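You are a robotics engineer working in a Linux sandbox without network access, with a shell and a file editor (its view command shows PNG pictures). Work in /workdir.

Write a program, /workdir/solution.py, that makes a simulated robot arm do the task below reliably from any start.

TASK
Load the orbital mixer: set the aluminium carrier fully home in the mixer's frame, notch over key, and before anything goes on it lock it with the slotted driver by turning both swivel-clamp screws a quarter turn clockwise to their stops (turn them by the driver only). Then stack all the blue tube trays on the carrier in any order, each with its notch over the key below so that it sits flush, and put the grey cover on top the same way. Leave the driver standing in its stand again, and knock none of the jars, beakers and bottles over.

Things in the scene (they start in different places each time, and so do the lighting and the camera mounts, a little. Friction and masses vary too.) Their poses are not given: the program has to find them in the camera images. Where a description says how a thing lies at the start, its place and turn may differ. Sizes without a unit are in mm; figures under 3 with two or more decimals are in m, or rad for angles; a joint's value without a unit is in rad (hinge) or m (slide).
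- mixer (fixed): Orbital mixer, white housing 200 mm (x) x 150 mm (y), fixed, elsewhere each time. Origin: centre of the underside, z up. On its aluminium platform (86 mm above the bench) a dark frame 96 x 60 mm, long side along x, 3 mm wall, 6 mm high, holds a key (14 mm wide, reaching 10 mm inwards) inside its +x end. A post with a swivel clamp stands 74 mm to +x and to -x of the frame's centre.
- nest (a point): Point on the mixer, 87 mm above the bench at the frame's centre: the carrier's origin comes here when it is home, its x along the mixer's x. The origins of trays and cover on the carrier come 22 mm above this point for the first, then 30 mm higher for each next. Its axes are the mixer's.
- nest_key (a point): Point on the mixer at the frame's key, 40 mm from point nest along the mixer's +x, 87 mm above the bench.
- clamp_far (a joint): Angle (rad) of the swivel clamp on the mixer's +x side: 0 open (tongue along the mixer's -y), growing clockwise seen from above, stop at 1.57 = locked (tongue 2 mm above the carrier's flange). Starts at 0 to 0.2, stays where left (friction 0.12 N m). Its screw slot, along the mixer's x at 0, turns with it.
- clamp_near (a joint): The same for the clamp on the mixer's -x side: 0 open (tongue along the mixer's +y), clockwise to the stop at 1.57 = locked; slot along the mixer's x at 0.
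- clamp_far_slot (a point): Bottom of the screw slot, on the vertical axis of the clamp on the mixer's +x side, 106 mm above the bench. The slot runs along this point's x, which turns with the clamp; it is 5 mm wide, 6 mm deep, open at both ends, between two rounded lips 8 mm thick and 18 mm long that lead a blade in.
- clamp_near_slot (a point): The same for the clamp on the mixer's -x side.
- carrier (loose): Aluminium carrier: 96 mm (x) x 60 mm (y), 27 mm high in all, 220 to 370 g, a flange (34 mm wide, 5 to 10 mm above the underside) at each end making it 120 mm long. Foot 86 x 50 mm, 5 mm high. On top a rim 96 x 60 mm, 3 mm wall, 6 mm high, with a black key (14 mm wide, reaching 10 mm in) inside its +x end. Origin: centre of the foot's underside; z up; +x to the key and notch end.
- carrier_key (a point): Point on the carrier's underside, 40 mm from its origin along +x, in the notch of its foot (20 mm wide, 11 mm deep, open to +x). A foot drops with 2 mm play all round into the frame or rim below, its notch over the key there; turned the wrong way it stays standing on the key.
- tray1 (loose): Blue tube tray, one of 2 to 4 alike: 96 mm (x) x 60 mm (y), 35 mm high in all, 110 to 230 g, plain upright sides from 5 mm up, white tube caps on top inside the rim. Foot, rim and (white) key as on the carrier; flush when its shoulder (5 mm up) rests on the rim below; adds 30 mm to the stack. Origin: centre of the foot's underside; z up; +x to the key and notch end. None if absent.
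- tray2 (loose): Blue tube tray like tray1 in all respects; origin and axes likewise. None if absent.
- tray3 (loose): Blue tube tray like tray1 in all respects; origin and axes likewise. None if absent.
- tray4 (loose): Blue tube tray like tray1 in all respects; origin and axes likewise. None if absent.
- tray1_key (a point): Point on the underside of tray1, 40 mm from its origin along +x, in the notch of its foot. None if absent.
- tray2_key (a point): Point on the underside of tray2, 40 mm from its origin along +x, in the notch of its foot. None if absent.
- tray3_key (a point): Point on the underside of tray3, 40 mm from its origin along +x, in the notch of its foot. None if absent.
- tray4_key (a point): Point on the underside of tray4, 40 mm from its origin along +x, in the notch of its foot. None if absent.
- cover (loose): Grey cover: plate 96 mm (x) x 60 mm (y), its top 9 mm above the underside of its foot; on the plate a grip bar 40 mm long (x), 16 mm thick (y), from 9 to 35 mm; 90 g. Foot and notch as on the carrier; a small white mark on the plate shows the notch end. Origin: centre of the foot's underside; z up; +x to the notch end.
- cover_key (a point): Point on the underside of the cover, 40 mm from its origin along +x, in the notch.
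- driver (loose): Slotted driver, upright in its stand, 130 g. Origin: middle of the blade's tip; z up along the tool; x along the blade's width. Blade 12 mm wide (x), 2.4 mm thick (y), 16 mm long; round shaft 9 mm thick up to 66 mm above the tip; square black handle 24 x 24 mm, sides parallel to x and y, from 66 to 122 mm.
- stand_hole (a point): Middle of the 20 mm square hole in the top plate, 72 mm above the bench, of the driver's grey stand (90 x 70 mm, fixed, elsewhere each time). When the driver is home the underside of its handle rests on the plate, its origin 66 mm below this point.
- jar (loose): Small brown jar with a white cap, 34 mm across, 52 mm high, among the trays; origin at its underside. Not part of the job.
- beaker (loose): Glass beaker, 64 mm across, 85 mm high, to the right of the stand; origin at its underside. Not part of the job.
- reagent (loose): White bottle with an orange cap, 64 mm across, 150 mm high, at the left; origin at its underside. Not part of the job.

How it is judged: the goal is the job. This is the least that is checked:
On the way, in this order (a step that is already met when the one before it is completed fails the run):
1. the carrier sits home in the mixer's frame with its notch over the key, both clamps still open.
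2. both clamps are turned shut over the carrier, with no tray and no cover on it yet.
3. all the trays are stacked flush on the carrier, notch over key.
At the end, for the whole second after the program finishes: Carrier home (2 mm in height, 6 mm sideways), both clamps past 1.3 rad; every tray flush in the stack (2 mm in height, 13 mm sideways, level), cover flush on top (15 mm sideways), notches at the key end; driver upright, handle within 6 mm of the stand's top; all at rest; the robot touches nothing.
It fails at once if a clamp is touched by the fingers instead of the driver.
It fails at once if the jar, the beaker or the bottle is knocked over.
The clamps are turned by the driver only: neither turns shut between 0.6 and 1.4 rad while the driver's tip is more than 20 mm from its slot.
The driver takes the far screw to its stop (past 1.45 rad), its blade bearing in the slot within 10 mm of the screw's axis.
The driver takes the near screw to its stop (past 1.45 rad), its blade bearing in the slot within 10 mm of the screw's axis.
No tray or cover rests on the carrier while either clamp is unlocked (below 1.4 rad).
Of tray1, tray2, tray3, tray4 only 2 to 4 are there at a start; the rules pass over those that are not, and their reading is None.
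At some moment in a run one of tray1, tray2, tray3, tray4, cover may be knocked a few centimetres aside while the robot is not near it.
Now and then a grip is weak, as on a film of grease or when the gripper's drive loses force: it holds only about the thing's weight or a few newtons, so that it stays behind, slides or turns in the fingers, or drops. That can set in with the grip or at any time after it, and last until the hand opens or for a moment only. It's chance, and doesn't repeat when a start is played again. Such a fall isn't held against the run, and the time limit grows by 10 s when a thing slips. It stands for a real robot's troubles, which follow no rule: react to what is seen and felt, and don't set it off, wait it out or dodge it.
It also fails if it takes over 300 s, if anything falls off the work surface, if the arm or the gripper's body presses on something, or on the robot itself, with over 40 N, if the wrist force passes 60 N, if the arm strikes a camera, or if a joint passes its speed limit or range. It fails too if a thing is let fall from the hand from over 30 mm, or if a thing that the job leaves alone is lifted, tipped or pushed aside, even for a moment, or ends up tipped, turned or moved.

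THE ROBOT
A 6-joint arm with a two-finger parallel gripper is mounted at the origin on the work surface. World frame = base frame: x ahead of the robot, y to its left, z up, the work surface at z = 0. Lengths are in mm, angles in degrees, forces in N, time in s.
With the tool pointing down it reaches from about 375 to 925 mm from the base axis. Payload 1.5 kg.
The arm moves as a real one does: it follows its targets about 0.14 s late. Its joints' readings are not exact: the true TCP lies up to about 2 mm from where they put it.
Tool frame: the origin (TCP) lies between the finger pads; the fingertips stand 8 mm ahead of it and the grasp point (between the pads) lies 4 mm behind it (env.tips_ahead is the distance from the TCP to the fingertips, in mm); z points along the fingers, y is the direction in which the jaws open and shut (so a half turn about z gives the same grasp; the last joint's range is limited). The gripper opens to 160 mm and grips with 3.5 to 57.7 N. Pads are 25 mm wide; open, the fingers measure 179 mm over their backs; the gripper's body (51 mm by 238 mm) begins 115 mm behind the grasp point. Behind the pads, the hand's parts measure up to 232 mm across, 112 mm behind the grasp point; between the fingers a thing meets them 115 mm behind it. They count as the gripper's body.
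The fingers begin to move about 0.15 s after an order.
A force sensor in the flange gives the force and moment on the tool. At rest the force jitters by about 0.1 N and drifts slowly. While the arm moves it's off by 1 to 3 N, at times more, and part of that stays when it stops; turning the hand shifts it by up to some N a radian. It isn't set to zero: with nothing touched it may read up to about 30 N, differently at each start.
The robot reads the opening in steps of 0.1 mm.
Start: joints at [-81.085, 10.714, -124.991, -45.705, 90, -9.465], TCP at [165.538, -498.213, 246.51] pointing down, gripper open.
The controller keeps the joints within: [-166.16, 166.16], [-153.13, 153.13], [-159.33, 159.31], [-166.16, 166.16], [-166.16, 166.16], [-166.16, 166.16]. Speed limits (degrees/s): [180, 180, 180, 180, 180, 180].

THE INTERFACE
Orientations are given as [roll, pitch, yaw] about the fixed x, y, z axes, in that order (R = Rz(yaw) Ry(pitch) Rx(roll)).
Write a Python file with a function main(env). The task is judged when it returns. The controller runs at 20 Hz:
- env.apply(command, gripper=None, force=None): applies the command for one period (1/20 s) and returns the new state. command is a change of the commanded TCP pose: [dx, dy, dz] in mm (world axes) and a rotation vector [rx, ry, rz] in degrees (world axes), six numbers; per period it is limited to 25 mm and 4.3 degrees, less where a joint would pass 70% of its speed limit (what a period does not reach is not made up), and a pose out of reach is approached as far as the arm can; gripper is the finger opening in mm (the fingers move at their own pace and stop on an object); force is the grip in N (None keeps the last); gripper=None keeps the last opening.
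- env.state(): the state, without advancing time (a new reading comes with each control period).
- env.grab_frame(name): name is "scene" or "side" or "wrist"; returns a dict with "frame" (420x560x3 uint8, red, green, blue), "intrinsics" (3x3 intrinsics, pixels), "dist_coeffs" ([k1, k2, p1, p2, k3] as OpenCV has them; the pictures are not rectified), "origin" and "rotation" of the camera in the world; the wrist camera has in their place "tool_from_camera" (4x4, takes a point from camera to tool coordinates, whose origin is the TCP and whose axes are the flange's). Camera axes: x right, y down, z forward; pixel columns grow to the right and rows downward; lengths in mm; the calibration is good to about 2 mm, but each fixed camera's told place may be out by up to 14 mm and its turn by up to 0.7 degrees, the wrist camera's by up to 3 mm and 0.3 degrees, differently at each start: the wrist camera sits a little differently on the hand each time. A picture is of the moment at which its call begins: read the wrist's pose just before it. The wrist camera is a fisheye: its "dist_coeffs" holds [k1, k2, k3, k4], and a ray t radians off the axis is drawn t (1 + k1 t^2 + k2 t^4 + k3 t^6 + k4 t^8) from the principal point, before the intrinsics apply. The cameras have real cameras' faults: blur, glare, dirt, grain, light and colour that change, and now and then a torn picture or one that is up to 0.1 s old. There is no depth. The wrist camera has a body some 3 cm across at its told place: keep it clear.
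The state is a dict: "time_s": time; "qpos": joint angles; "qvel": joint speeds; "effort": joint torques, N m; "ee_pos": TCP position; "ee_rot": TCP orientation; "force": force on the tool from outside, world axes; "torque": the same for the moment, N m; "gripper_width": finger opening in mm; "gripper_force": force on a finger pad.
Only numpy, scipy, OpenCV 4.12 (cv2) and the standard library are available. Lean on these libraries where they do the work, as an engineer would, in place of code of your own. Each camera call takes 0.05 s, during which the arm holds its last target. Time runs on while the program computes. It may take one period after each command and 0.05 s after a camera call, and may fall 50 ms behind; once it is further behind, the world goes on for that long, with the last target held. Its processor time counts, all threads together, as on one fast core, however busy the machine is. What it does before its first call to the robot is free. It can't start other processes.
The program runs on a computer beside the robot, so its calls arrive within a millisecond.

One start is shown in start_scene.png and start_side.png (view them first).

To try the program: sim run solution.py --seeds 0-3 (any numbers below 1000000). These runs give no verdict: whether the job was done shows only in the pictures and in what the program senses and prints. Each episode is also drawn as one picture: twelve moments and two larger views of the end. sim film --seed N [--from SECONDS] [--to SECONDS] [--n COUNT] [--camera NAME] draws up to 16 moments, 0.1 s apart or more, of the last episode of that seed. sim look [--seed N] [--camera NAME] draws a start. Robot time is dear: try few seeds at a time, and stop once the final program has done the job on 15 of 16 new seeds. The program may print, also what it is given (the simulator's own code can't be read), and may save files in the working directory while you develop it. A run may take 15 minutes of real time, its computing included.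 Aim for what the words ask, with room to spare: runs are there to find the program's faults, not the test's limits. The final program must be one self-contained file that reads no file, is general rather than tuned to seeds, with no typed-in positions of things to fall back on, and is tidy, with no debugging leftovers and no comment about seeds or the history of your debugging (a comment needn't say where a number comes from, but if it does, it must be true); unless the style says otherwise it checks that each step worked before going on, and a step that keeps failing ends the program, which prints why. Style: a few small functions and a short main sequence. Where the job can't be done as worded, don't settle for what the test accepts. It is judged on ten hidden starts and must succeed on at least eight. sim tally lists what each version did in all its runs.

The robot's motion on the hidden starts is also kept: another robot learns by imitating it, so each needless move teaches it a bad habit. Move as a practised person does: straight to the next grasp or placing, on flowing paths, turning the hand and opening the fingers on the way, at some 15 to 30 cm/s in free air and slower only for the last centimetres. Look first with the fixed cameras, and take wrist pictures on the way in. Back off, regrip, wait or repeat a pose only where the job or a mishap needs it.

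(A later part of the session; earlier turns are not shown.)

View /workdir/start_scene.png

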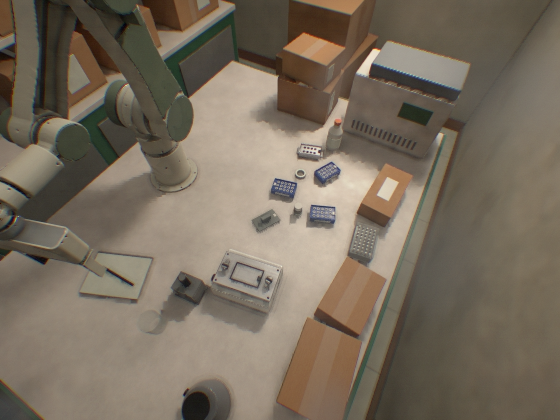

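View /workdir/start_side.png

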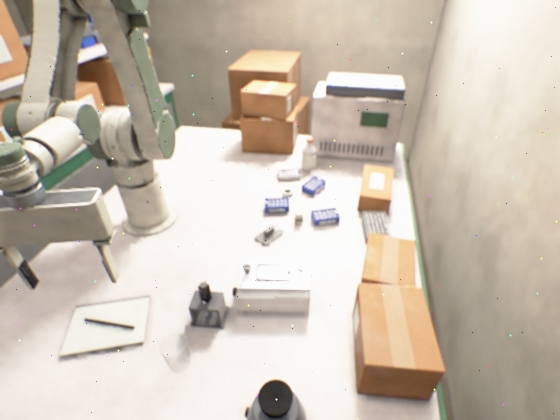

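```bash
cd /workdir && wc -l a.py b.py && cat a.py
```

```bash
cd /workdir && sed -n 1,420p b.py
```

```bash
cd /workdir && sed -n '421,$p' b.py; cat shim.py run.sh hook.py show.py trk.py wr.py rp.py t1.py t2.py
```

```text
  225 a.py
  747 b.py
  972 total
"""Load the orbital mixer: seat the carrier, lock both clamps, stack the trays, put the cover on.

A pose is (x, y, z, yaw) in mm and degrees; the hand always points down.  The scene camera finds
everything roughly, the wrist camera measures it on the way in, and every landing is felt for.
"""
import cv2
import numpy as np
from scipy import ndimage
from scipy.spatial.transform import Rotation

cv2.setNumThreads(1)


class Failure(Exception):
    """A step of the job could not be done."""


class Mishap(Exception):
    """A try at a step went wrong in a way that another try can mend."""


# ---------------------------------------------------------------------------- geometry

def turn(yaw):
    c, s = np.cos(np.radians(yaw)), np.sin(np.radians(yaw))
    return np.array([[c, -s, 0], [s, c, 0], [0, 0, 1]])


def wrap(angle):
    return (angle + 180) % 360 - 180


def minus(a, b):
    return np.r_[np.subtract(a[:3], b[:3]), wrap(a[3] - b[3])]


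def compose(a, b):
    """The pose b, given in the frame of a, in the frame that a is given in."""
    return np.r_[a[:3] + turn(a[3]) @ b[:3], a[3] + b[3]]


def invert(a):
    return -np.r_[turn(-a[3]) @ a[:3], a[3]]


def up(height):
    return np.array([0, 0, height, 0.0])


def apart(a, b):
    return np.hypot(a[0] - b[0], a[1] - b[1])


# ---------------------------------------------------------------------------- what things look like
# A model is a table of edge points: x, y, z, outward normal (2), sign (+1: brighter outside,
# -1: darker outside), when the edge shows (always, or as its wall faces the camera or not),
# the slope of that wall, and the part it belongs to.
ALWAYS, FRONT, BACK = 0, 1, -1


def ring(x, y, z, radius, sign, n=8, shows=ALWAYS):
    a = np.arange(n) * 2 * np.pi / n
    return [(x + radius * c, y + radius * s, z, c, s, sign, shows, 0) for c, s in zip(np.cos(a), np.sin(a))]


def rectangle(x, z, length, width, sign, pitch=6, shows=ALWAYS, flare=0):
    def along(size):
        n = int(size / pitch)
        return (np.arange(n) + 0.5 - n / 2) * size / (n + 1)
    ends = [(x + s * length / 2, v, z, s, 0, sign, shows, flare) for s in (-1, 1) for v in along(width)]
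    return ends + [(x + u, s * width / 2, z, 0, s, sign, shows, flare) for s in (-1, 1) for u in along(length)]


def dots(xs, ys, z, radius, sign):
    return [p for x in xs for y in ys for p in ring(x, y, z, radius, sign)]


def key(x, z, length, width, sign):
    """A key or mark.  Its sides count threefold: they are what tells this end from the other."""
    edges = rectangle(x, z, length, width, sign, 2.5)
    return edges + 2 * [p for p in edges if p[4]]


def dark_block(length, width, bottom, top, pitch):
    return rectangle(0, top, length, width, 1, pitch, BACK) + rectangle(0, bottom, length, width, 1, pitch, FRONT)


def model(*parts):
    return np.array([(*edge, i) for i, part in enumerate(parts) for edge in part], float)


MODELS = {
    "nest": model(rectangle(0, 2, 98, 62, 1) + [p for p in rectangle(0, 2, 88, 52, -1) if p[0] < 43 or abs(p[1]) > 9],
                  [p for p in key(39.7, 2, 10, 15, 1) if p[3] < 1],
                  dots((-88, 88), (-46.7, 46.7), -0.5, 3, 1)),
    "carrier": model(dots((-28, -12, 4, 20), (-12, 12), 21.4, 4.5, 1), key(38.7, 26, 7.6, 14, 1)),
    "tray": model(dots(np.arange(-2, 3) * 15.75 - 3, (-16.7, 0, 16.7), 31, 6.2, -1),
                  key(39.4, 35, 9, 15, -1), dark_block(95, 58, 5, 35, 4)),
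    "cover": model(dark_block(96, 60, 5, 9, 6), key(38, 9, 9, 14, -1)),
    "stand": model(rectangle(0, 72, 79, 58, 1, 4, BACK, 0.08) + rectangle(0, 3, 90, 70, 1, 6, FRONT, 0.08),
                   [p for p in rectangle(0, 72, 64, 58, -1, 8, FRONT) if p[4]], ring(0, 0, 128, 10.5, -1, 16)),
    "jar": model(ring(0, 0, 52, 16, -1, 16), ring(0, 0, 30, 17, -1, 24, FRONT), ring(0, 0, 10, 17, 1, 24, FRONT)),
    "tape": model(ring(0, 0, 18, 13, 1, 16), ring(0, 0, 18, 23, -1, 16)),
    "bottle": model(ring(0, 0, 145, 16, -1, 24)),
}
FAINT = {"stand": 0.25, "bottle": 0.5}  # edges weaker than this count for less: these two are told by their contrast


# ---------------------------------------------------------------------------- vision

CELL = 2.5  # mm per pixel of the top views that are searched


class Picture:
    """A camera frame with its place; for the wrist camera also the hand's axes and place, and the boxes
    about the hand that block the view."""

    def __init__(self, shot, rot, origin, tool=None, hand=None, blind=()):
        self.rgb = shot["frame"].astype(np.float32)
        self.grey = np.sqrt(cv2.transform(self.rgb, np.array([[0.5, 0.5, 0]])) + 4)
        self.lens = shot["intrinsics"], shot["dist_coeffs"]
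        self.rot, self.origin, self.tool, self.hand, self.blind = rot, origin, tool, hand, blind

    def redness(self):
        return (self.rgb[..., 0] + 20) / (self.rgb[..., 1] + 20)

    def blueness(self, pose):
        """How much bluer a tray-sized patch is than what lies around it."""
        patch = self.plan(self.rgb, pose[:2] - 80, (64, 64), pose[2] + 30, 2.5) + 20
        blue = np.log(patch[..., 2] / patch[..., :2].mean(2))
        return np.percentile(blue[14:50, 14:50], 90) - np.percentile(blue, 30)

    def project(self, points):
        local = ((points - self.origin) @ self.rot).reshape(-1, 1, 3)
        local[..., 2] = np.maximum(local[..., 2], 1)
        camera = cv2 if self.hand is None else cv2.fisheye
        return camera.projectPoints(local, np.zeros(3), np.zeros(3), *self.lens)[0].reshape(*points.shape[:-1], 2)

    def edges(self, kind, pose):
        """The model's edge points in view, their normals (to the bright side) and parts; the share not hidden."""
        m, rot = MODELS[kind], turn(pose[3])
        points, normals = m[:, :3] @ rot.T + pose[:3], m[:, 3:5] @ rot[:, :2].T
        shown = m[:, 6] * np.sum((self.origin - points) * np.c_[normals[:, :2], m[:, 7]], 1) >= 0
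        free = shown.copy()
        if len(self.blind):
            back = turn(self.hand[3])
            eye, rays = (self.origin - self.hand[:3]) @ back, (points - self.origin) @ back + 1e-9
            cuts = (np.array(self.blind)[:, :, None] - eye) / rays
            enter, leave = cuts.min(1).max(2), cuts.max(1).min(2)
            free &= ~np.any((enter < leave) & (enter < 1) & (leave > 0), 0)
        return points[free], (normals * m[:, 5:6])[free], m[free, 8], free.sum() / shown.sum()

    def plan(self, image, corner, size, z, cell):
        """The image as seen from straight above, true to scale at height z."""
        x, y = np.meshgrid(*(c + cell * (8 * np.arange(n // 8) + 3.5) for c, n in zip(corner, size)))
        pixels = self.project(np.dstack([x, y, np.full_like(x, z)])).astype(np.float32)
        return cv2.remap(image, cv2.resize(pixels, size), None, cv2.INTER_CUBIC, borderMode=cv2.BORDER_REPLICATE)


def match(pic, kind, centre, reach, yaws):
    """How well the model's edge directions match, for each yaw and each cell within `reach` of `centre`."""
    m = MODELS[kind]
    z = centre[2] + np.median(m[:, 2])
    half = int((np.hypot(m[:, 0], m[:, 1]).max() + 0.7 * np.abs(m[:, 2] + centre[2] - z).max()) / CELL) + 2
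    size = tuple(8 * int(np.ceil((r / CELL + half + 1) / 4)) for r in reach)
    corner = centre[:2] - CELL * np.array(size) / 2
    plan = pic.plan(pic.redness() if kind == "bottle" else pic.grey, corner, size, z, CELL)
    plan = cv2.GaussianBlur(plan / np.percentile(plan, 70), (0, 0), 0.7)
    slope = np.dstack([cv2.Sobel(plan, -1, 1, 0), cv2.Sobel(plan, -1, 0, 1)])
    steepness = np.linalg.norm(slope, axis=2, keepdims=True)
    slope /= np.hypot(steepness, 3 * np.percentile(steepness, 25) + FAINT.get(kind, 0.025))
    scores = []
    for yaw in yaws:
        points, normals, *_ = pic.edges(kind, np.r_[centre[:3], yaw])
        flat = pic.origin + (points - pic.origin) * (z - pic.origin[2]) / (points[:, 2:] - pic.origin[2])
        col, row = np.clip(np.rint((flat[:, :2] - centre[:2]) / CELL).astype(int) + half, 0, 2 * half).T
        stamp = np.zeros((2 * half + 1, 2 * half + 1, 2), np.float32)
        np.add.at(stamp, (row, col), normals[:, :2] / max(len(points), 1))
        scores.append(cv2.matchTemplate(slope, stamp, cv2.TM_CCORR))
    (nx, ny), mx, my = (int(r / CELL) for r in reach), size[0] // 2 - half, size[1] // 2 - half
    return np.array(scores)[:, my - ny:my + ny + 1, mx - nx:mx + nx + 1]


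def peaks(scores, centre, yaws):
    """The local bests of a match as (score, pose), best first."""
    best, which = scores.max(0), scores.argmax(0)
    cells = np.argwhere(best == cv2.dilate(best, np.ones((15, 15))))
    offsets = CELL * (cells - np.array(best.shape) // 2)[:, ::-1]
    found = [(best[r, c], np.r_[centre[:2] + offset, centre[2], yaws[which[r, c]]])
             for (r, c), offset in zip(cells, offsets)]
    return sorted(found, key=lambda f: -f[0])


def search(pic, kind, centre, reach, yaws):
    return peaks(match(pic, kind, centre, reach, yaws), centre, yaws)


def fit(pic, kind, pose):
    """Pull the model's edges onto the picture's: pose, its covariance, and the share of edges that agree."""
    pose = np.array(pose, float)
    for span in (4, 2.5, 2, 2):
        points, normals, parts, _ = pic.edges(kind, pose)
        if len(points) < 20:
            return pose, None, 0
        steps = np.linspace(-span - 0.5, span + 0.5, int(4 * span) + 3)
        at, ahead = pic.project(np.stack([points, points + normals]))
        pixels = at[:, None] + (ahead - at)[:, None] * steps[:, None]
        profile = cv2.remap(pic.grey, pixels.astype(np.float32), None, cv2.INTER_CUBIC).astype(float)
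        slope = np.maximum(profile[:, 2:] - profile[:, :-2], 1e-4)
        offset = slope ** 4 @ steps[1:-1] / np.sum(slope ** 4, 1)
        strength = slope.max(1)
        weight = strength ** 2 / (strength ** 2 + (0.25 * np.percentile(strength, 75)) ** 2 + 0.03 ** 2)
        rays = points - pic.origin
        # Unknowns: x, y, z, yaw, and for each part how far bright bleeds into dark.
        rows = np.c_[normals[:, :2], -np.sum(normals * rays, 1) / rays[:, 2],
                     np.radians(np.cross(points - pose[:3], normals)[:, 2]), parts[:, None] == np.arange(3)]
        change = np.zeros(7)
        for scale in (span, span / 2, span / 3):
            weighted = rows.T * weight / (1 + ((offset - rows @ change) / scale) ** 2)
            cov = np.linalg.inv(weighted @ rows + np.diag([0.01, 0.01, 0.02, 0.01, 0.5, 0.5, 0.5]))
            change = cov @ weighted @ offset
        pose += change[:4]
    return pose, cov[:4, :4], np.mean(weight * (np.abs(offset - rows @ change) < 0.8))
```

```text
# ---------------------------------------------------------------------------- keeping track of things

ALL_ROUND, AHEAD = np.arange(-180, 180, 6), np.arange(-45, 46, 3)
LEAST_SCORE = {"nest": 0.45, "carrier": 0.6, "tray": 0.55, "cover": 0.62, "stand": 0.2}


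class Thing:
    """Something whose pose is known to within a few millimetres, and is refined from wrist pictures."""
    held, memory, blur = False, 5, 1

    def __init__(self, kind, pose):
        self.kind, self.pose, self.expected = kind, np.array(pose, float), np.array(pose, float)
        self.doubt = np.array([100, 100, 0.3, 100])  # of the expected pose
        self.sightings, self.misses, self.agreed = [], 0, 0

    def spot(self, pic, others):
        return search(pic, self.kind, self.expected, (12, 12), self.expected[3] + np.array([-4, 0, 4]))[0]

    def sight(self, pic, mount, others):
        """Measure the thing in a wrist picture; returns whether that worked."""
        if pic.edges(self.kind, self.pose)[3] < 0.5 or np.linalg.norm(pic.origin - self.pose[:3]) > 420:
            return False
        score, pose = self.spot(pic, others)
        pose, cov, share = fit(pic, self.kind, pose)
        TRACE(self, score, share, pose, score > LEAST_SCORE[self.kind] and share > 0.4)
        if score < LEAST_SCORE[self.kind] or share < 0.4 or abs(pose[2] - self.pose[2]) > 25:
            self.misses += 1
            return False
        # How an error of the camera's mount (shift in mm, turn in degrees) moves this measurement.
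        ray = pose[:3] + [0, 0, np.median(MODELS[self.kind][:, 2])] - pic.origin
        effect = np.zeros((4, 6))
        effect[:3, :3], effect[3, 3:] = pic.tool, pic.tool[2]
        effect[:3, 3:] = np.radians(np.cross(pic.tool.T, ray).T)
        spread = self.blur * max(1, np.linalg.norm(ray) / 200) ** 3
        whiten = np.linalg.inv(np.linalg.cholesky(0.5 * cov + np.diag([0.1, 0.1, 0.5, 0.1]) ** 2)) / spread
        self.sightings = self.sightings[1 - self.memory:] + [(pose - effect @ mount, effect, whiten)]
        # A stale or torn picture stands alone: the pose follows only sightings that agree.
        recent = self.recent(mount)
        support = [sum(np.abs(minus(a, b) / [3, 3, 8, 3]).max() < self.blur for b in recent) for a in recent]
        self.misses, self.agreed = 0, max(support)
        if self.agreed > 1 or len(recent) == 1:
            self.pose = recent[np.argmax(support)]
        return True

    def recent(self, mount):
        return [raw + effect @ mount for raw, effect, _ in self.sightings[:-4:-1]]

    def seen_height(self, mount):
        return np.median([pose[2] for pose in self.recent(mount)]) if self.sightings else self.pose[2]


class Loose(Thing):
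    """Something known only roughly: it may be some centimetres off, or the other way round."""

    def spot(self, pic, others):
        lost = (self.misses > 1 or not self.sightings) and self.kind != "nest"
        yaws = ALL_ROUND if lost else np.add.outer([0, 180], self.pose[3] + np.array([-5, 0, 5])).ravel()
        scores = match(pic, self.kind, self.pose, (65, 65) if lost else (35, 35), yaws)
        scores[np.abs(wrap(yaws - self.pose[3])) > 135] -= 0.05
        rivals = [t for t in others if t.kind == self.kind and t is not self and abs(t.pose[2] - self.pose[2]) < 12]
        own = (found for found in peaks(scores, self.pose, yaws) if all(apart(found[1], t.pose) > 45 for t in rivals))
        return next(own, (0, self.pose))


class Stand(Thing):
    """The driver's stand.  Shadows look much like it, so the matches of all pictures are pooled."""
    memory, blur, votes, count = 12, 3, 0, 0

    def spot(self, pic, others):
        self.votes, self.count = self.votes + match(pic, "stand", self.expected, (45, 45), AHEAD), self.count + 1
        score, pose = peaks(self.votes, self.expected, AHEAD)[0]
        self.votes = ndimage.shift(self.votes, np.r_[0, (self.expected - pose)[1::-1] / CELL], order=0, mode="nearest")
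        self.expected = pose
        return score / self.count, pose


class Held(Thing):
    """Something in the fingers; its pose is in the frame of the hand, midway between the pads."""
    held, memory = True, 3

    def __init__(self, kind, pose):
        super().__init__(kind, pose)
        self.doubt[1], self.slid = 0.15, False

    def sight(self, pic, mount, others):
        seen = super().sight(pic, mount, others)
        if len(self.sightings) > 1 and self.seen_height(mount) < self.expected[2] - (6 if self.kind == "cover" else 3.5):
            self.expected[2], self.slid = self.seen_height(mount), True
        return seen


class HeldDriver:
    """The driver in the fingers, known by the outline of its handle."""
    kind, held, sightings, misses = "driver", True, (), 0

    def __init__(self, pose):
        self.pose, self.expected, self.slid = pose, pose.copy(), False
        self.shifts, self.slides = [0], [0, 0]

    def contrast(self, pic, shifts, slides):
        """How sharp the handle's upper rear and lower front edges are, if it is shifted forward or has slid down."""
        total = 0
        for x, z in ((-10.7, 122), (10.7, 66)):
            points = np.broadcast_arrays(self.expected[0] + x + shifts[:, None, None] + np.array([[-0.8], [0.8]]),
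                                         np.arange(-4, 5, 2), self.expected[2] + z - slides[:, None, None])
            pixels = pic.project(np.stack(points, -1)).astype(np.float32).reshape(len(shifts), -1, 2)
            rear, front = np.log(cv2.remap(pic.grey, pixels, None, cv2.INTER_CUBIC)).reshape(-1, 2, 5).mean(2).T
            total = total + np.sqrt(np.maximum((front - rear) * np.sign(x), 0))
        return total

    def sight(self, pic, mount, others):
        shifts, slides = np.arange(-5, 5.1, 0.2), np.arange(0, 42, 1.0)
        shifted = self.contrast(pic, shifts, np.zeros_like(shifts))
        slid = self.contrast(pic, np.full_like(slides, np.median(self.shifts)), slides)
        moved = abs(shifts[shifted.argmax()] - np.median(self.shifts)) > 2.5 and len(self.shifts) > 3
        self.slides.append(slides[slid.argmax()] if slid.max() > shifted.max() + (-0.05 if moved else 0.05) else 0)
        self.slid = np.median(self.slides[-3:]) > 4
        if self.slides[-1] == 0 and not self.slid:
            self.shifts.append(shifts[shifted.argmax()])
        self.pose = self.expected + [np.median(self.shifts), 0, -np.median(self.slides[-3:]) * self.slid, 0]
        TRACE(self, shifted.max(), slid.max(), np.array([self.shifts[-1], self.slides[-1]]), True)
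        return True


def adjust(things, mount):
    """Robust least squares over all sightings: updates the things' poses, returns the wrist camera's mount error."""
    things = [t for t in things if t.sightings]
    size = 6 + 4 * len(things)
    info, pull = np.zeros((size, size)), np.zeros(size)
    info[:6, :6] = np.diag(1 / np.array([1.7, 1.7, 1.7, 0.2, 0.2, 0.7]) ** 2)
    pull[:6] = -info[:6, :6] @ mount
    rows, errors = [], []
    for i, thing in enumerate(things):
        own = slice(6 + 4 * i, 10 + 4 * i)
        info[own, own], pull[own] = np.diag(thing.doubt ** -2), minus(thing.expected, thing.pose) / thing.doubt ** 2
        for raw, effect, whiten in thing.sightings:
            rows.append(np.zeros((4, size)))
            rows[-1][:, :6], rows[-1][:, own] = -whiten @ effect, whiten
            errors.append(whiten @ minus(raw + effect @ mount, thing.pose))
    rows, errors, change = np.array(rows), np.array(errors), np.zeros(size)
    for scale in (12, 6, 3, 3):
        weight = 1 / (1 + np.sum((errors - rows @ change) ** 2, 1) / scale ** 2) ** 2
        weighted = (rows * weight[:, None, None]).reshape(-1, size).T
        change = np.linalg.solve(info + weighted @ rows.reshape(-1, size), pull + weighted @ errors.ravel())
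    for thing, step in zip(things, change[6:].reshape(-1, 4)):
        thing.pose = thing.pose + step
    return mount + change[:6]


# ---------------------------------------------------------------------------- the first look

BENCH, BENCH_REACH = np.array([540, 0, 0.0]), (210, 520)  # the part of the bench in front of the arm
NEST_HEIGHT = 87
ROUND = ("bottle", "tape", "jar")
KEEP_OFF = {"nest": 120, "carrier": 62, "tray": 62, "cover": 60, "stand": 120, "bottle": 75, "tape": 30, "jar": 25}


def fixed_picture(env, name):
    shots = [env.grab_frame(name) for _ in range(3)]
    shot = dict(shots[0], frame=np.median([s["frame"] for s in shots], 0))
    return Picture(shot, Rotation.from_euler("xyz", shot["rotation"], degrees=True).as_matrix(), shot["origin"])


def find(scene, side, kind, known, least=0.2):
    """The poses, best first, at which the scene camera shows a kind of thing on the bench, clear of those known."""
    centre = BENCH + [0, 60 * (kind == "bottle"), NEST_HEIGHT * (kind == "nest")]
    yaws = [0] if kind in ROUND else AHEAD if kind == "stand" else ALL_ROUND
    for score, pose in search(scene, kind, centre, BENCH_REACH, yaws):
        if score < least or any(apart(pose, t.pose) < max(KEEP_OFF[kind], KEEP_OFF.get(t.kind, 0)) for t in known):
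            continue
        if kind == "tray" and score + scene.blueness(pose) + side.blueness(pose) < 0.8:
            continue
        if kind == "jar" and all(apart(pose, t.pose) > 230 for t in known if t.kind == "tray"):
            continue
        yield pose


def survey(env):
    scene, side, things = fixed_picture(env, "scene"), fixed_picture(env, "side"), []
    for kind in KEEP_OFF:
        for _, pose in zip(range(4 if kind == "tray" else 1), find(scene, side, kind, things)):
            things.append((Stand if kind == "stand" else Loose)(kind, pose))
        if kind not in ROUND and not any(t.kind == kind for t in things):
            raise Failure(f"the scene camera shows no {kind}")
    return things


# ---------------------------------------------------------------------------- the room things take up

SIZE = {"carrier": (120, 60, 27), "tray": (96, 60, 35), "cover": (96, 60, 35), "driver": (24, 24, 122)}
OUTLINES = {kind: np.array(edges)[:, :3] for kind, edges in {
    "nest": rectangle(0, 0, 204, 154, 0, 9) + rectangle(0, 5, 96, 60, 0, 9) + dots((-74, 74), (0,), 25, 12, 0),
    "carrier": rectangle(0, 27, 96, 60, 0) + rectangle(0, 10, 120, 34, 0),
    "tray": rectangle(0, 35, 96, 60, 0),
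    "cover": rectangle(0, 9, 96, 60, 0) + rectangle(0, 35, 40, 16, 0),
    "stand": rectangle(0, 72, 90, 70, 0, 9) + ring(0, 0, 72, 14, 0),
    "driver": rectangle(0, 124, 24, 24, 0),
    "bottle": ring(0, 0, 150, 19, 0, 12) + ring(0, 0, 125, 34, 0, 16),
    "tape": ring(0, 0, 22, 27, 0, 16),
    "jar": ring(0, 0, 52, 21, 0, 12),
}.items()}


def hand_boxes(opening, held=None):
    """Boxes (low corner, high corner) around the fingers, the gripper's body and what it holds."""
    gap = opening / 2
    boxes = [[(-13, gap, -8), (13, gap + 12, 119)], [(-13, -gap - 12, -8), (13, -gap, 119)],
             [(-25, -119, 116), (25, 119, 185)]]
    if held:
        length, width, height = SIZE[held.kind]
        half = np.abs(turn(held.pose[3])) @ [length / 2, width / 2, 0]
        boxes.append([held.pose[:3] - half, held.pose[:3] + half + [0, 0, height]])
    return boxes


def clearance(hands, boxes, things):
    """For each pose of the hand, the least gap between its boxes and the things."""
    hands, (low, high) = np.array(hands), np.array(boxes).transpose(1, 0, 2)[:, :, None, None]
    tops = np.vstack([OUTLINES[t.kind] @ turn(t.pose[3]).T + t.pose[:3] for t in things])
    tops = tops[np.min(np.linalg.norm(tops[:, None, :2] - hands[::3, :2], axis=2), 1) < 190]
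    local = (tops - hands[:, None, :3]) @ np.array([turn(yaw) for yaw in hands[:, 3]])
    gaps = np.maximum((low - local).max(3), (local - high)[..., :2].max(3))
    return gaps.min((0, 2), initial=100)


# ---------------------------------------------------------------------------- the arm

PERIOD = 0.05
START = np.array([165.538, -498.213, 246.51, -71.62])  # the arm's commanded start pose
CRUISE, SINK, CREEP, TURN_RATE = 260, 170, 14, 62      # mm/s, and degrees/s
WRIST_RANGE, WRIST_OFFSET = 162, 86.3                  # the last joint's usable range; its axis off the arm's plane
FIRM, FIRMEST = 22, 57                                 # grip, N


def wrist_yaw(pose):
    """The pose with its yaw unwrapped into the last joint's turn, and how much of the joint's range is left."""
    base = np.degrees(np.arctan2(pose[1], pose[0]) - np.arcsin(WRIST_OFFSET / np.hypot(pose[0], pose[1])))
    joint = wrap(pose[3] - base)
    return np.r_[pose[:3], base + joint], WRIST_RANGE - abs(joint)


class Stroke:
    """A smooth displacement.  The hand's path is the sum of strokes that overlap in time."""

    def __init__(self, shift, start, speed=CRUISE, ramp=0.45, rate=TURN_RATE):
        cruise = max(np.linalg.norm(shift[:3]) / speed, abs(shift[3]) / rate)
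        self.shift, self.start = shift, start
        self.ramp = min(ramp, max(np.sqrt(cruise * ramp), 0.2))
        self.length = max(cruise, self.ramp) + self.ramp

    def left(self, time):
        def area(t):  # under a raised-cosine step in speed
            u = np.clip(t / self.ramp, 0, 1)
            return self.ramp * (u - np.sin(np.pi * u) / np.pi) / 2 + np.maximum(t - self.ramp, 0)
        t, cruise = np.minimum(time - self.start, self.length), self.length - self.ramp
        return np.multiply.outer(1 - (area(t) - area(t - cruise)) / cruise, self.shift)


class Robot:
    def __init__(self, env, things):
        self.env, self.state = env, env.state()
        self.sent, self.goal, self.strokes = START.copy(), START.copy(), []
        self.clock, self.ticks = 0.0, 0
        self.opening, self.next_opening, self.squeeze = 160, None, FIRM
        self.things, self.held = things, None     # what stands around, and what is in the fingers
        self.measured, self.mount = [], np.zeros(6)
        self.surveyed = {t: t.pose.copy() for t in things}

    @property
    def pose(self):
        return np.r_[self.state["ee_pos"], self.sent[3] + wrap(self.state["ee_rot"][2] - self.sent[3])]

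    @property
    def width(self):
        return self.state["gripper_width"]

    def left(self):
        """What remains of the planned path."""
        return sum((s.left(self.clock) for s in self.strokes), np.zeros(4))

    def sideways_left(self):
        return np.abs(self.left()[[0, 1, 3]]).max()

    def move(self, goal, delay=0, **pace):
        self.strokes.append(Stroke(goal - self.goal, self.clock + delay, **pace))
        self.goal = np.array(goal, float)

    def steer(self, goal):
        """Bend the path so that it ends at `goal`."""
        self.move(self.goal + minus(goal, self.goal), speed=120, rate=30)

    def halt(self):
        self.goal, self.strokes = self.sent.copy(), []

    def travel(self, goal, opening=None):
        """Up, across and down to `goal`, with the corners cut as far as the things around allow."""
        goal, start = wrist_yaw(goal)[0], self.goal.copy()
        boxes = hand_boxes(self.width, self.held) + (hand_boxes(opening) if opening else [])
        across = Stroke((goal - start) * [1, 1, 0, 1], 0)
        times = np.linspace(0, across.length, 30)
        path = goal - across.left(times)
        between = np.all([np.abs(path - end)[:, [0, 1, 3]].max(1) > 2.5 for end in (start, goal)], 0)

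        def clear(heights):
            path[:, 2] = heights
            return not between.any() or clearance(path[between], boxes, self.things).min() > 12

        top = max(start[2] + 30 * bool(self.held), goal[2])
        while not clear(top):
            top += 8
        rise, sink = Stroke(up(top - start[2]), 0), Stroke(up(goal[2] - top), 0, SINK)
        wait = next(d for d in np.arange(0.35 * bool(self.held), rise.length + 0.5, 0.1)
                    if clear(top - rise.left(times + d)[:, 2]))
        early = next(d for d in np.r_[np.arange(min(sink.length - 0.2, across.length), 0, -0.1), 0]
                     if clear(goal[2] - rise.left(times + wait)[:, 2] - sink.left(times - across.length + d)[:, 2]))
        if opening:  # the fingers move once they have left what stood between them
            self.next_opening = self.clock + wait + 0.15, opening
        self.move(start + rise.shift)
        self.move(self.goal + across.shift, wait)
        self.move(goal, wait + across.length - early, speed=SINK)

    def tick(self, *watched):
        """One control period.  While things are watched, every third is followed by a wrist picture."""
        self.ticks += 1
        self.clock += PERIOD * (1.5 if watched and self.ticks % 3 != 1 else 1)  # makes up for the picture's period
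        if self.next_opening and self.clock >= self.next_opening[0]:
            self.opening, self.next_opening = self.next_opening[1], None
        if self.held and (self.held.slid or self.state["gripper_force"] < 0.8 * self.squeeze):
            self.squeeze = FIRMEST
        step = self.goal - self.left() - self.sent
        step /= max(1, np.linalg.norm(step[:3]) / 24, abs(step[3]) / 4.25)
        self.state = self.env.apply([*step[:3], 0, 0, step[3]], gripper=self.opening, force=self.squeeze)
        self.sent += step
        self.strokes = [s for s in self.strokes if s.start + s.length > self.clock]
        return bool(watched) and self.ticks % 3 == 2 and self.look(*watched)

    def finish(self, *watched):
        while self.strokes:
            self.tick(*watched)

    def wrist_picture(self, shot, of_held=False):
        """The picture placed in the world or, for looking at what is held, in the frame of the hand."""
        angles, place = ((180, 0, 0), np.zeros(3)) if of_held else (self.state["ee_rot"], self.state["ee_pos"])
        tool, told = Rotation.from_euler("xyz", angles, degrees=True).as_matrix(), shot["tool_from_camera"]
        rot = tool @ Rotation.from_rotvec(self.mount[3:], degrees=True).as_matrix() @ told[:3, :3]
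        blind = np.array(hand_boxes(self.width, None if of_held else self.held)) + [[-2, -1, 0], [2, 1, 0]]
        return Picture(shot, rot, place + tool @ (told[:3, 3] + self.mount[:3]), tool, np.r_[place, angles[2]], blind)

    def look(self, *watched):
        """Take a wrist picture and update the watched things; returns whether any of them was seen."""
        self.state = self.env.state()
        shot = self.env.grab_frame("wrist")
        seen = [t for t in watched if t.sight(self.wrist_picture(shot, t.held), self.mount, self.things)]
        if any(t.sightings for t in seen):
            self.measured += [t for t in seen if t not in self.measured]
            self.mount = adjust(self.measured, self.mount)
            self.realign()
        return bool(seen)

    def realign(self):
        """Take the scene camera's error, as the nest and the carrier show it, out of the places it gave."""
        marks = [t for t in self.surveyed if t.kind in ("nest", "carrier") and t.agreed > 1]
        for thing, pose in self.surveyed.items():
            if marks and not thing.sightings:
                thing.pose[:2] = pose[:2] + np.average([(t.pose - self.surveyed[t])[:2] for t in marks], 0,
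                                                       [1 / (apart(pose, self.surveyed[t]) + 1) for t in marks])

    def push(self, height, speed=CREEP):
        """Creep down as far as `height`; stops on contact and returns whether there was any."""
        self.move(np.r_[self.goal[:2], height, self.goal[3]], speed=speed, ramp=0.1)
        forces, spare = [self.state["force"][2]], 5
        while spare:
            self.tick()
            spare -= not self.strokes
            forces.append(self.state["force"][2])
            if forces[-1] - np.median(forces) > (4 if len(forces) > 7 else 10):
                self.halt()
                self.goal[2] = self.pose[2] + 0.2
                return True
        return False

    def close(self, width, squeeze):
        """Close the fingers on something of that width."""
        self.opening, self.next_opening, self.squeeze = 0, None, squeeze
        for count in range(20):
            before = self.width
            self.tick()
            if count > 3 and abs(self.width - before) < 0.3:
                break
        if abs(self.width - width) > 3:
            raise Mishap(f"the fingers closed to {self.width:.0f} mm, not {width} mm")

    def open(self, opening, *watched):
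        self.opening, self.held = opening, None
        for _ in range(20):
            self.tick(*watched)
            if self.width > opening - 4:
                break


def reach(robot, thing, hand, width, hover, also=()):
    """Bring the open fingers around a thing, measuring it on the way in; `hand` says where to grip it now."""
    planned, patience = None, 30
    while planned is None or thing.agreed < 2 or thing.misses or robot.sideways_left() > 3:
        if planned is None or np.abs(minus(thing.pose, planned)).max() > 12:
            planned = thing.pose.copy()
            robot.travel(hand(replan=True) + up(hover), width() + SPARE)
        if robot.tick(thing, *also) and np.abs(minus(thing.pose, planned)).max() <= 12:
            robot.steer(hand() + up(hover))
        patience -= not robot.strokes
        if patience < 0:
            raise Mishap(f"the {thing.kind} is not to be seen where it was")
    while robot.next_opening or abs(robot.width - robot.opening) > 30:
        robot.tick()
    robot.move(robot.goal - up(hover), speed=150)
    while robot.left()[2] < -45:
        if robot.tick(thing) and np.abs(minus(hand(), robot.goal)).max() < 4:
            robot.steer(hand())
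    robot.finish()
    LOG("at grip", thing.kind, minus(robot.pose, hand()), thing.pose, robot.mount)
```

```text


def carry(robot, goal, *watched):
    """Take what is held to `goal()`, watching it and the place it goes to."""
    width = robot.width
    robot.travel(goal())
    while np.abs(robot.left()).max() > 0.7:
        in_flight = robot.sideways_left() > 2 or robot.left()[2] < -25
        if robot.tick(*[robot.held, *watched] * int(in_flight)):
            robot.steer(goal())
        if robot.width < width - 4:
            raise Mishap(f"the {robot.held.kind} slipped from the fingers")


def settle(robot, hand, tries, seated, speed=CREEP):
    """Lower onto `hand`, and while `seated` denies it, lift and try again with the next of the offsets."""
    for offset in [None, *tries]:
        if offset:
            robot.move(robot.goal + up(3))
            robot.move(np.r_[compose(hand, np.array(offset))[:2], robot.goal[2], hand[3] + offset[3]], delay=0.25)
            robot.finish()
        touched = robot.push(hand[2] - 4, speed)
        LOG("landed", offset, touched, minus(robot.pose, hand))
        if seated(robot.pose[2] - hand[2]):
            return touched
    return None


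# ---------------------------------------------------------------------------- carrier, trays and cover

HOVER, SPARE = 70, 16  # height of the last look above a grip; how much wider than a thing the fingers open
STEP = {"nest": 0, "carrier": 22, "tray": 30}  # from a thing's origin to that of the next one on it
AROUND = [(2.4 * x, 2.4 * y, 0, 0) for x, y in ((-1, 0), (1, 0), (0, 1), (0, -1), (-1, 1), (-1, -1), (1, -1), (1, 1))]
# Ways to grip a thing: turn of the hand against it, height, width, shifts along the pads.
GRIPS = {"carrier": [(0, 17, 60, (0, -8, 8, -16, 16, -24, 24))],
         "tray": [(0, 18, 60, (0, -8, 8, -16, 16, -24, 24)), (90, 22, 96, (0, -10, 10))],
         "cover": [(0, 21, 16, (0,)), (90, 21, 40, (0,))]}


def seat_on(below):
    return np.r_[below.pose[:2], below.expected[2] + STEP[below.kind], below.pose[3]]


def choose_grip(robot, thing, seat):
    """The hand's pose in the thing's frame, and the grip's width: clear of the neighbours, with little turning."""
    others, options = [t for t in robot.things if t is not thing], []
    for angle, height, width, shifts in GRIPS[thing.kind]:
        grips = [compose(np.array([0, 0, height, angle + flip]), np.array([shift, 0, 0, 0]))
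                 for flip in (0, 180) for shift in shifts]
        gaps = clearance([compose(thing.pose, g) for g in grips], hand_boxes(width + SPARE), others)
        for grip, gap in zip(grips, gaps):
            (here, room_here), (there, room_there) = (wrist_yaw(compose(p, grip)) for p in (thing.pose, seat))
            turning = abs(here[3] - robot.sent[3]) + abs(there[3] - here[3]) + 0.7 * abs(there[3])
            cost = turning + 2 * angle + 3 * np.hypot(*grip[:2]) + 5 * max(0, 12 - gap) ** 2
            if min(room_here, room_there) > 0:
                options.append((cost, grip, width, gap))
    if not options:
        raise Failure(f"the wrist cannot turn far enough to take the {thing.kind}")
    LOG("grip", thing.kind, thing.pose, min(options, key=lambda o: o[0]))
    return min(options, key=lambda o: o[0])[1:3]


def pick(robot, thing, below, also):
    choice = []

    def hand(replan=False):
        if replan:
            choice[:] = choose_grip(robot, thing, seat_on(below))
        return compose(thing.pose, choice[0])

    reach(robot, thing, hand, lambda: choice[1], HOVER, also)
    robot.close(choice[1], FIRM)
    robot.things.remove(thing)
    robot.held = Held(thing.kind, compose(invert(robot.pose), thing.pose) * [1, 0, 1, 1])


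def put_back(robot, hand):
    """Set a thing that hangs askew in the fingers down where it came from."""
    carry(robot, lambda: hand + up(40))
    robot.held, robot.squeeze = None, 5
    while robot.push(hand[2], 25) and robot.pose[2] > hand[2] + 6 and robot.state["force"][2] < 25:
        robot.move(robot.goal - up(1))
    raise Mishap("it had turned in the fingers")


def place(robot, below, came_from):
    """Carry the held thing over `below`, lower it until it sits, let go, and check that it does."""
    held, width = robot.held, robot.width

    def hand():
        return compose(seat_on(below), invert(held.pose))

    def seated(height):
        if height > 1.8:  # it stands on the rim, unless it has slid down in the fingers
            for _ in range(3):
                robot.look(held)
            return height + held.seen_height(robot.mount) - in_hand < 2.5 and held.agreed > 1
        return True

    carry(robot, lambda: hand() + up(8 + 4 * held.slid), below)
    LOG("above", minus(robot.pose, hand()), "held", held.pose, held.slid, "below", below.pose, robot.mount)
    if held.misses > 3 and came_from is not None:
        put_back(robot, came_from)
    in_hand, goal = held.pose[2], hand()
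    felt = settle(robot, goal, AROUND, seated) and abs(robot.pose[2] - goal[2]) < 1.8 and not held.slid
    HOOK(robot, below)
    placed = Thing(held.kind, np.r_[compose(robot.pose, held.pose)[:2], seat_on(below)[2:]])
    placed.memory = 20
    robot.open(width + SPARE, placed)
    for _ in range(4):
        if placed.agreed < 2:
            robot.look(placed)
    error = compose(invert(seat_on(below)), placed.pose)
    LOG("placed", placed.agreed, felt, error, placed.seen_height(robot.mount) - placed.expected[2])
    flush = felt or placed.agreed > 1 and placed.seen_height(robot.mount) < placed.expected[2] + 2.5
    if not flush or np.abs(error[[0, 1, 3]]).max() > 4.5:
        raise Mishap(f"the {held.kind} does not sit flush")
    robot.things.append(placed)
    return placed


def find_again(robot, kind, seat):
    """Stop, let go, and look for a thing that has gone astray: first close by, then all over the bench."""
    robot.halt()
    robot.open(max(robot.width + SPARE * (robot.width > 10 and not robot.opening), robot.opening))
    robot.move(robot.goal + up(45))
    for _ in range(3):
        robot.finish()
        robot.open(max(robot.width, 76))
        found, pic = [], robot.wrist_picture(robot.env.grab_frame("wrist"))
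        for z in {0, 30, NEST_HEIGHT, seat[2]}:
            centre = np.r_[compose(robot.pose, np.array([40, 0, 0, 0]))[:2], z]
            for score, pose in search(pic, kind, centre, (120, 130), ALL_ROUND)[:4] * int(z < robot.pose[2]):
                if all(np.abs(pose - t.pose)[:3].max() > 25 or t.kind != kind for t in robot.things):
                    found.append((score + 0.03 * (z == 0), pose))
        score, pose = max(found, key=lambda f: f[0], default=(0, None))
        LOG("find_again", score, pose)
        if score > LEAST_SCORE[kind] + 0.08:
            height = fit(pic, kind, pose)[0][2]
            return Loose(kind, pose + up((height - pose[2]) * (abs(height - pose[2]) > 7 and height > 0)))
        for pose in find(fixed_picture(robot.env, "scene"), fixed_picture(robot.env, "side"), kind, robot.things, 0.6):
            return Loose(kind, pose)
        back = compose(robot.goal, np.array([-70, 0, 35, 0]))
        robot.travel(back if 400 < apart(back, (0, 0)) < 800 else robot.goal + up(60))
    raise Failure(f"the {kind} is lost: it lies nowhere upright")


def load(robot, thing, below, also=()):
    """Put a thing on `below`; returns it in its new place."""
    for attempt in range(5):
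        try:
            pick(robot, thing, below, also)
            return place(robot, below, robot.goal.copy() if attempt < 2 else None)
        except Mishap as mishap:
            print(f"{thing.kind}: {mishap}")
            LOG("MISHAP", str(mishap))
            robot.things = [t for t in robot.things if t is not thing]
            thing = find_again(robot, thing.kind, seat_on(below))
            robot.things.append(thing)
    raise Failure(f"the {thing.kind} could not be put in place in five tries")


# ---------------------------------------------------------------------------- the clamps

DRIVER_HOME, DRIVER_GRIP = 6, 86  # height of the blade's tip in the stand; of the grip above the tip
DRIVER_SQUEEZE = 35               # N
SLOT_HEIGHT, SLOT_OUT = 19, 74    # the slots' bottom above the nest, and out from it
STOP_TORQUE = 0.3                 # N m, about twice what turns a screw


def grip_driver(robot, shift):
    robot.close(24, DRIVER_SQUEEZE)
    robot.held = HeldDriver(np.array([shift, 0, -DRIVER_GRIP, 0.0]))


def take_driver(robot, stand):
    """Grip the driver in its stand; returns the hand's pose there."""
    def hand(replan=False):
        return stand.pose + up(DRIVER_HOME + DRIVER_GRIP)

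    driver = Thing("driver", stand.pose + up(DRIVER_HOME))
    robot.things.append(driver)
    try:
        reach(robot, stand, hand, lambda: 34, 58)
    finally:
        robot.things.remove(driver)
    grip_driver(robot, compose(invert(robot.pose), stand.pose)[0])
    LOG("driver", robot.width, robot.held.pose)
    return robot.goal.copy()


def regrip_driver(robot, hand):
    """With the driver standing on its tip or in its stand, take a fresh grip at the usual height."""
    shift = robot.held.pose[0]
    LOG("REGRIP")
    robot.open(34)
    robot.move(hand, speed=80)
    robot.finish()
    grip_driver(robot, shift)


def lift_driver(robot):
    """Draw the driver up from where it stands, and grip it anew if it stays behind."""
    rest = robot.goal.copy()
    for _ in range(3):
        robot.move(rest + up(20), speed=50)
        while robot.left()[2] > 6:
            robot.tick(robot.held)
        if robot.squeeze < FIRMEST and robot.held.slides[-1] < 3:
            return
        robot.finish(robot.held)
        if not robot.held.slid:
            return
        robot.move(rest + up(max(3, 20 + DRIVER_GRIP + robot.held.pose[2])), speed=40)
        robot.finish()
        regrip_driver(robot, rest)
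    raise Failure("the driver keeps sliding out of the fingers")


def turn_screw(robot, nest, side, carrier):
    """Put the blade into the slot on the nest's +x or -x side and turn it clockwise until the stop is felt."""
    def hand(angle):
        slot = compose(nest.pose, np.array([SLOT_OUT * side, 0, 0, -angle]))
        return compose(np.r_[slot[:2], NEST_HEIGHT + SLOT_HEIGHT, slot[3]], invert(robot.held.pose))

    angle = 6  # midway between the angles at which a clamp starts
    for _ in range(3):
        lift_driver(robot)
        carry(robot, lambda: hand(angle) + up(10 + 4 * robot.held.slid), carrier)
        LOG("over slot", robot.held.pose, nest.pose, robot.mount)
        others = [(0, 0, 0, angle - a) for a in (36, 66, 90, 6) if abs(a - angle) > 12]
        if settle(robot, hand(angle), others, lambda height: height < (4 if robot.held.slid else 2)) is None:
            raise Failure("the blade does not go into the slot")
        angle = wrap(nest.pose[3] - robot.goal[3])
        if robot.held.slid:
            regrip_driver(robot, np.r_[robot.goal[:2], NEST_HEIGHT + SLOT_HEIGHT + DRIVER_GRIP, robot.goal[3]])
        torque, force = robot.state["torque"][2], robot.state["force"]
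        robot.move(robot.goal + hand(108) - hand(angle) + up(0.5), ramp=0.3, rate=70)
        robot.move(robot.goal + hand(138) - hand(108), delay=robot.strokes[-1].length - 0.3, rate=18, ramp=0.3)
        stopped = False
        while robot.strokes and not stopped and np.linalg.norm(robot.state["force"] - force) < 35:
            robot.tick()
            stopped = robot.state["torque"][2] - torque > STOP_TORQUE
            LOG("turn", minus(robot.pose, hand(0)), robot.state["force"] - force, robot.state["torque"][2] - torque, robot.width)
        turned, straying = wrap(nest.pose[3] - robot.pose[3]), apart(robot.pose, robot.sent)
        LOG("stop", stopped, turned, straying, robot.state["force"] - force, robot.state["torque"][2] - torque, robot.width)
        robot.halt()
        robot.move(np.r_[robot.goal[:3], robot.pose[3] + 18])  # takes the load off the blade
        while robot.left()[3] > 3:
            robot.tick()
        carrier.sightings = []  # the clamp's tongue may have nudged it
        if stopped and turned > 105 and straying < 7 and robot.width < 26:
            return
        print(f"clamp: no clean stop after {turned:.0f} degrees")
        angle = np.clip(turned - 25, 6, 90)
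    raise Failure("a clamp does not turn to its stop")


def return_driver(robot, home):
    def hand():
        return home - up(DRIVER_GRIP + robot.held.pose[2])

    lift_driver(robot)
    carry(robot, lambda: hand() + up(72))  # the tip is just above the hole
    along = [(x, 0, 0, 0) for x in (-6, 6, -12, 12)]
    if settle(robot, hand() + up(64), along, lambda height: height < -1, speed=35) is None:
        raise Failure("the driver does not go into its stand")
    robot.move(robot.goal - up(55), speed=120)
    while robot.left()[2] < -0.7:
        robot.tick()
    robot.push(home[2] - 3)
    LOG("driver home", minus(robot.pose, home))
    if robot.width < 20 or robot.pose[2] > hand()[2] + 6:
        raise Failure("the driver is not home in its stand")
    robot.open(44)


def lock_clamps(robot, nest, carrier, stand):
    sides = [1, -1]
    for _ in range(4):
        try:
            home = take_driver(robot, stand)
            while sides:
                turn_screw(robot, nest, sides[0], carrier)
                sides.pop(0)
            return_driver(robot, home)
            robot.things.append(Thing("driver", stand.pose + up(DRIVER_HOME)))
            return
        except Mishap as mishap:
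            print(f"driver: {mishap}")
            LOG("MISHAP", str(mishap))
            robot.halt()
            robot.open(50)
            if apart(robot.pose, stand.pose) > 15:
                [robot.look(carrier) for _ in range(3)]; robot.env.grab_frame("scene")
                raise Failure("the driver has fallen")
    raise Failure("the driver could not be taken from its stand in four tries")


# ---------------------------------------------------------------------------- the job

def pass_over(robot, stand, nest):
    """Set out for the carrier by way of the stand and the mixer, measuring both in passing."""
    nest.memory, robot.opening = 30, 60 + SPARE
    robot.move(wrist_yaw(compose(nest.pose, np.array([-60, 0, 85, 0])))[0])
    while np.linalg.norm(robot.left()[:3]) > 60:
        robot.tick(stand, nest)


def main(env):
    try:
        robot = Robot(env, survey(env))
        LOG([(t.kind, t.pose.copy()) for t in robot.things])
        nest, carrier, cover, stand = (next(t for t in robot.things if t.kind == kind)
                                       for kind in ("nest", "carrier", "cover", "stand"))
        trays = sorted((t for t in robot.things if t.kind == "tray"), key=lambda t: apart(t.pose, nest.pose))

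        pass_over(robot, stand, nest)
        top = load(robot, carrier, nest, also=(nest, stand))
        lock_clamps(robot, nest, top, stand)
        for thing in trays + [cover]:
            top = load(robot, thing, top)
        robot.move(robot.goal + up(70))
        robot.finish()
        print(f"done: carrier locked, {len(trays)} trays and the cover stacked")
    except Failure as failure:
        print(f"stopped: {failure}")


# ======== development harness
import pickle, time as _time, traceback
np.set_printoptions(precision=2, suppress=True, linewidth=220)
_rec = {'states': [], 'shots': [], 'trace': [], 'log': []}
_now = [0]
def LOG(*a):
    _rec['log'].append((_now[0], [x.copy() if isinstance(x, np.ndarray) else x for x in a]))
def TRACE(t, score, share, pose, good):
    _rec['trace'].append((_now[0], t.kind, t.held, score, share, pose.copy(), good))
class _Env:
    def __init__(s, e): s.e = e; s.tips_ahead = e.tips_ahead
    def state(s): return s.e.state()
    def apply(s, c, gripper=None, force=None):
        st = s.e.apply(c, gripper=gripper, force=force); _now[0] = st['time_s']; _rec['states'].append((list(c), gripper, force, st)); return st
    def grab_frame(s, n):
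        st = s.e.state(); f = s.e.grab_frame(n); _rec['shots'].append((n, st, f)); return f
_main = main
def main(env):
    try: _main(_Env(env))
    except BaseException: print(traceback.format_exc()[-900:])
    n = _time.time_ns(); print('END', _now[0], 'FILE', n)
    for nm, st, f in _rec['shots']:
        if nm == 'wrist':
            f['crop'] = f['frame'][90:290, 130:430].copy(); del f['frame']
    pickle.dump(_rec, open('d/r_%d.pkl' % n, 'wb'))
def HOOK(*a): pass
#!/bin/bash
cd /workdir; cat a.py b.py shim.py $2 > dev.py; sim run dev.py --seeds $1 > last.txt; cat last.txt
python3 - <<'X'
import re,os
t=open('last.txt').read()
for blk in re.split(r'(?=seed \d+: )',t):
    m=re.match(r'seed (\d+):.*?FILE (\d+)',blk,re.S)
    if m: os.rename('d/r_%s.pkl'%m[2],'d/r%s.pkl'%m[1])
X
def HOOK(robot, below):
    held=robot.held; g=robot.goal.copy()+up(1.0); robot.move(g); robot.finish()
    nest=next(t for t in robot.things if t.kind=='nest'); lvl=len([t for t in robot.things if t.pose[2]>80 and t.kind!='nest'])+1
    res=[]
    for d in ([1,0],[-1,0],[0,1],[0,-1]):
        sh=np.r_[turn(nest.pose[3])@[*d,0],0]
        a=(2*lvl+2.5)
        c=g.copy(); c[:2]=compose(nest.pose,invert(held.pose))[:2]
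        robot.move(c+a*sh,speed=30); robot.finish(); [robot.tick() for _ in range(4)]
        robot.look(held); 
        R=Rotation.from_euler('xyz',robot.state['ee_rot'],degrees=True).as_matrix()
        p=robot.state['ee_pos']+R@(held.pose[:3]*[1,-1,-1])
        res.append(compose(invert(nest.pose),np.r_[p,0])[:2]); LOG('wall',d,res[-1],robot.state['force'])
    LOG('CENTRE',held.kind,(res[0][0]+res[1][0])/2,(res[2][1]+res[3][1])/2,'range',res[0][0]-res[1][0],res[2][1]-res[3][1])
    robot.move(c,speed=30); robot.finish(); robot.push(g[2]-3)
import pickle,sys,numpy as np
np.set_printoptions(precision=2, suppress=True, linewidth=250)
r=pickle.load(open('d/r%s.pkl'%sys.argv[1],'rb')); mode=sys.argv[2] if len(sys.argv)>2 else 'l'
t0,t1=(float(x) for x in sys.argv[3:5]) if len(sys.argv)>3 else (0,999)
ev=[]
f=lambda x:'%.2f'%x if isinstance(x,float) else str(x)
if 'l' in mode: ev+=[(t,' '.join(map(f,a))) for t,a in r['log'] if a[0]!='turn' or 'u' in mode]
if 't' in mode: ev+=[(x[0],'     see '+' '.join(map(f,x[1:]))) for x in r['trace']]
if 's' in mode: ev+=[(s['time_s'],'   st %s %.1f F%s T%s w%.1f gf%.1f'%(s['ee_pos'].round(1),s['ee_rot'][2],s['force'].round(1),s['torque'].round(2),s['gripper_width'],s['gripper_force'])) for c,g,fo,s in r['states']]
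for t,x in sorted(ev,key=lambda e:e[0]):
    if t0<=t<=t1: print('%.2f'%t,x)
import pickle,sys,numpy as np
np.set_printoptions(precision=2, suppress=True, linewidth=250)
r=pickle.load(open('d/r%s.pkl'%sys.argv[1],'rb')); t0,t1=map(float,sys.argv[2:4])
c=np.array([165.538, -498.213, 246.51, -71.62])
for d,g,f,s in r['states']:
    c=c+np.array(d)[[0,1,2,5]]
    if t0<=s['time_s']<=t1: print('%.2f'%s['time_s'],c,s['ee_pos']-c[:3],s['ee_rot'][:2],s['force'],s['torque'],'%.1f %.1f'%(s['gripper_width'],s['gripper_force']))
import pickle,sys,numpy as np,cv2
r=pickle.load(open('d/r%s.pkl'%sys.argv[1],'rb')); t0,t1=map(float,sys.argv[2:4]); n=int(sys.argv[4]) if len(sys.argv)>4 else 16
z=float(sys.argv[5]) if len(sys.argv)>5 else 3
sh=[(s,f) for nm,s,f in r['shots'] if nm=='wrist' and t0<=s['time_s']<=t1]
sh=[sh[int(i)] for i in np.linspace(0,len(sh)-1,min(n,len(sh)))]; ims=[]; w,h=int(240/z),int(190/z)
for s,f in sh:
    c=f['crop'][max(0,128-h):max(0,128-h)+2*h,150-w:150+w,::-1]
    im=cv2.resize(c,(480,380),interpolation=cv2.INTER_CUBIC); im=np.clip(im*(235/np.percentile(im,98)),0,255).astype(np.uint8); cv2.putText(im,'%.2f z%.0f w%.0f'%(s['time_s'],s['ee_pos'][2],s['gripper_width']),(5,20),0,.6,(0,0,255),2); ims.append(im)
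while len(ims)%4: ims.append(0*ims[0])
cv2.imwrite('v.png',np.vstack([np.hstack(ims[i:i+4]) for i in range(0,len(ims),4)]))
exec(open('a.py').read()); exec(open('b.py').read())
import pickle,sys
np.set_printoptions(precision=2,suppress=True,linewidth=220)
def shots(seed,t0=0,t1=999):
    r=pickle.load(open('d/r%s.pkl'%seed,'rb'))
    for n,s,f in r['shots']:
        if n=='wrist' and t0<=s['time_s']<=t1:
            im=np.zeros((420,560,3),np.uint8); im[90:290,130:430]=f['crop']; yield s,dict(f,frame=im)
def picture(s,f,mount,held):
    angles, place = ((180, 0, 0), np.zeros(3)) if held else (s["ee_rot"], s["ee_pos"])
    tool, told = Rotation.from_euler("xyz", angles, degrees=True).as_matrix(), f["tool_from_camera"]
    rot = tool @ Rotation.from_rotvec(mount[3:], degrees=True).as_matrix() @ told[:3, :3]
    p=Picture(f, rot, place + tool @ (told[:3, 3] + mount[:3]), np.r_[place, angles[2]],list(np.array(hand_boxes(s["gripper_width"])) + [[-2, -1, 0], [2, 1, 0]])); p.tool=tool
    return p
from a import *
import pickle,time,sys
from top0 import top
np.set_printoptions(precision=0,suppress=True,linewidth=200)
class E:
    def __init__(s,fs): s.fs=list(fs)
    def grab_frame(s,n): return s.fs.pop()
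ims=[]
for k in range(24):
    fs=pickle.load(open('d/s%d.pkl'%k,'rb'))['scene']
    pic=scene_picture(E(fs)); known=[]; t=time.process_time(); o=''
    for kind,n,c in [('nest',1,2),('carrier',1,2),('tray',4,6),('cover',1,2),('stand',1,2),('bottle',1,2),('tape',1,2),('jar',1,3)]:
        f=find(pic,kind,known,c); o+=' %s '%kind+','.join('%.0f'%(100*x.score)+('(%.2f)'%pic.blueness(x.pose) if kind in('tray','carrier') else '') for x in f)
        known+=[x for x in f[:n]]
    d={t.kind:t for t in known}
    print(k,o,'%.1f'%(time.process_time()-t),d['stand'].pose,compose(invert(d['carrier'].pose),d['bottle'].pose)[:2], [int(min(apart(d[q].pose,t.pose) for t in known if t.kind in('tray','cover','carrier'))) for q in('jar','tape','nest')])
    im=np.clip(pic.rgb[...,::-1]*170/np.median(pic.rgb[150:300,200:350]),0,255).astype(np.uint8); im=cv2.resize(im,None,fx=2,fy=2,interpolation=cv2.INTER_CUBIC)
    for t in known:
        for p in pic.project(pic.edges(t.kind,t.pose)[0]): cv2.circle(im,tuple(np.rint(p*2+.5).astype(int)),0,(0,0,255) if t.kind!='jar' else (0,255,0),-1)
    ims.append(im[200:690,290:790])
for j in range(2): cv2.imwrite('v%d.png'%j,np.vstack([np.hstack(ims[i:i+4]) for i in range(12*j,12*j+12,4)]))
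from a import *
import pickle,time
np.set_printoptions(precision=0,suppress=True,linewidth=200)
class E:
    def __init__(s,fs): s.fs=list(fs)
    def grab_frame(s,n): return s.fs.pop()
ims=[]
for k in range(24):
    d=pickle.load(open('d/s%d.pkl'%k,'rb'))
    pic=scene_picture(E(d['scene'])); side=scene_picture(E(d['side']))
    print(k,[ '%.2f(%.2f %.2f)'%(s,pic.blueness(p),side.blueness(p)) for s,p in search(pic,'tray',BENCH,BENCH_REACH,ALL_ROUND)[:7]])
    sc,p=search(pic,'stand',np.array([440,-400,0.]),(90,70),np.arange(-30,30,3))[0]
    o=pic.plan(pic.rgb,p[:2]-80,(320,320),72,.5)[...,::-1]; o=np.clip(o/np.percentile(o,70,axis=(0,1))*250,0,255).astype(np.uint8).copy()
    P=pic.edges('stand',p)[0]; P=pic.origin+(P-pic.origin)*(72-pic.origin[2])/(P[:,2:]-pic.origin[2])
    for q in P: cv2.circle(o,tuple(np.rint((q[:2]-p[:2]+80)*2).astype(int)),1,(0,0,255),-1)
    ims.append(o[::-1])
cv2.imwrite('v.png',np.vstack([np.hstack(ims[i:i+6]) for i in range(0,24,6)]))
```

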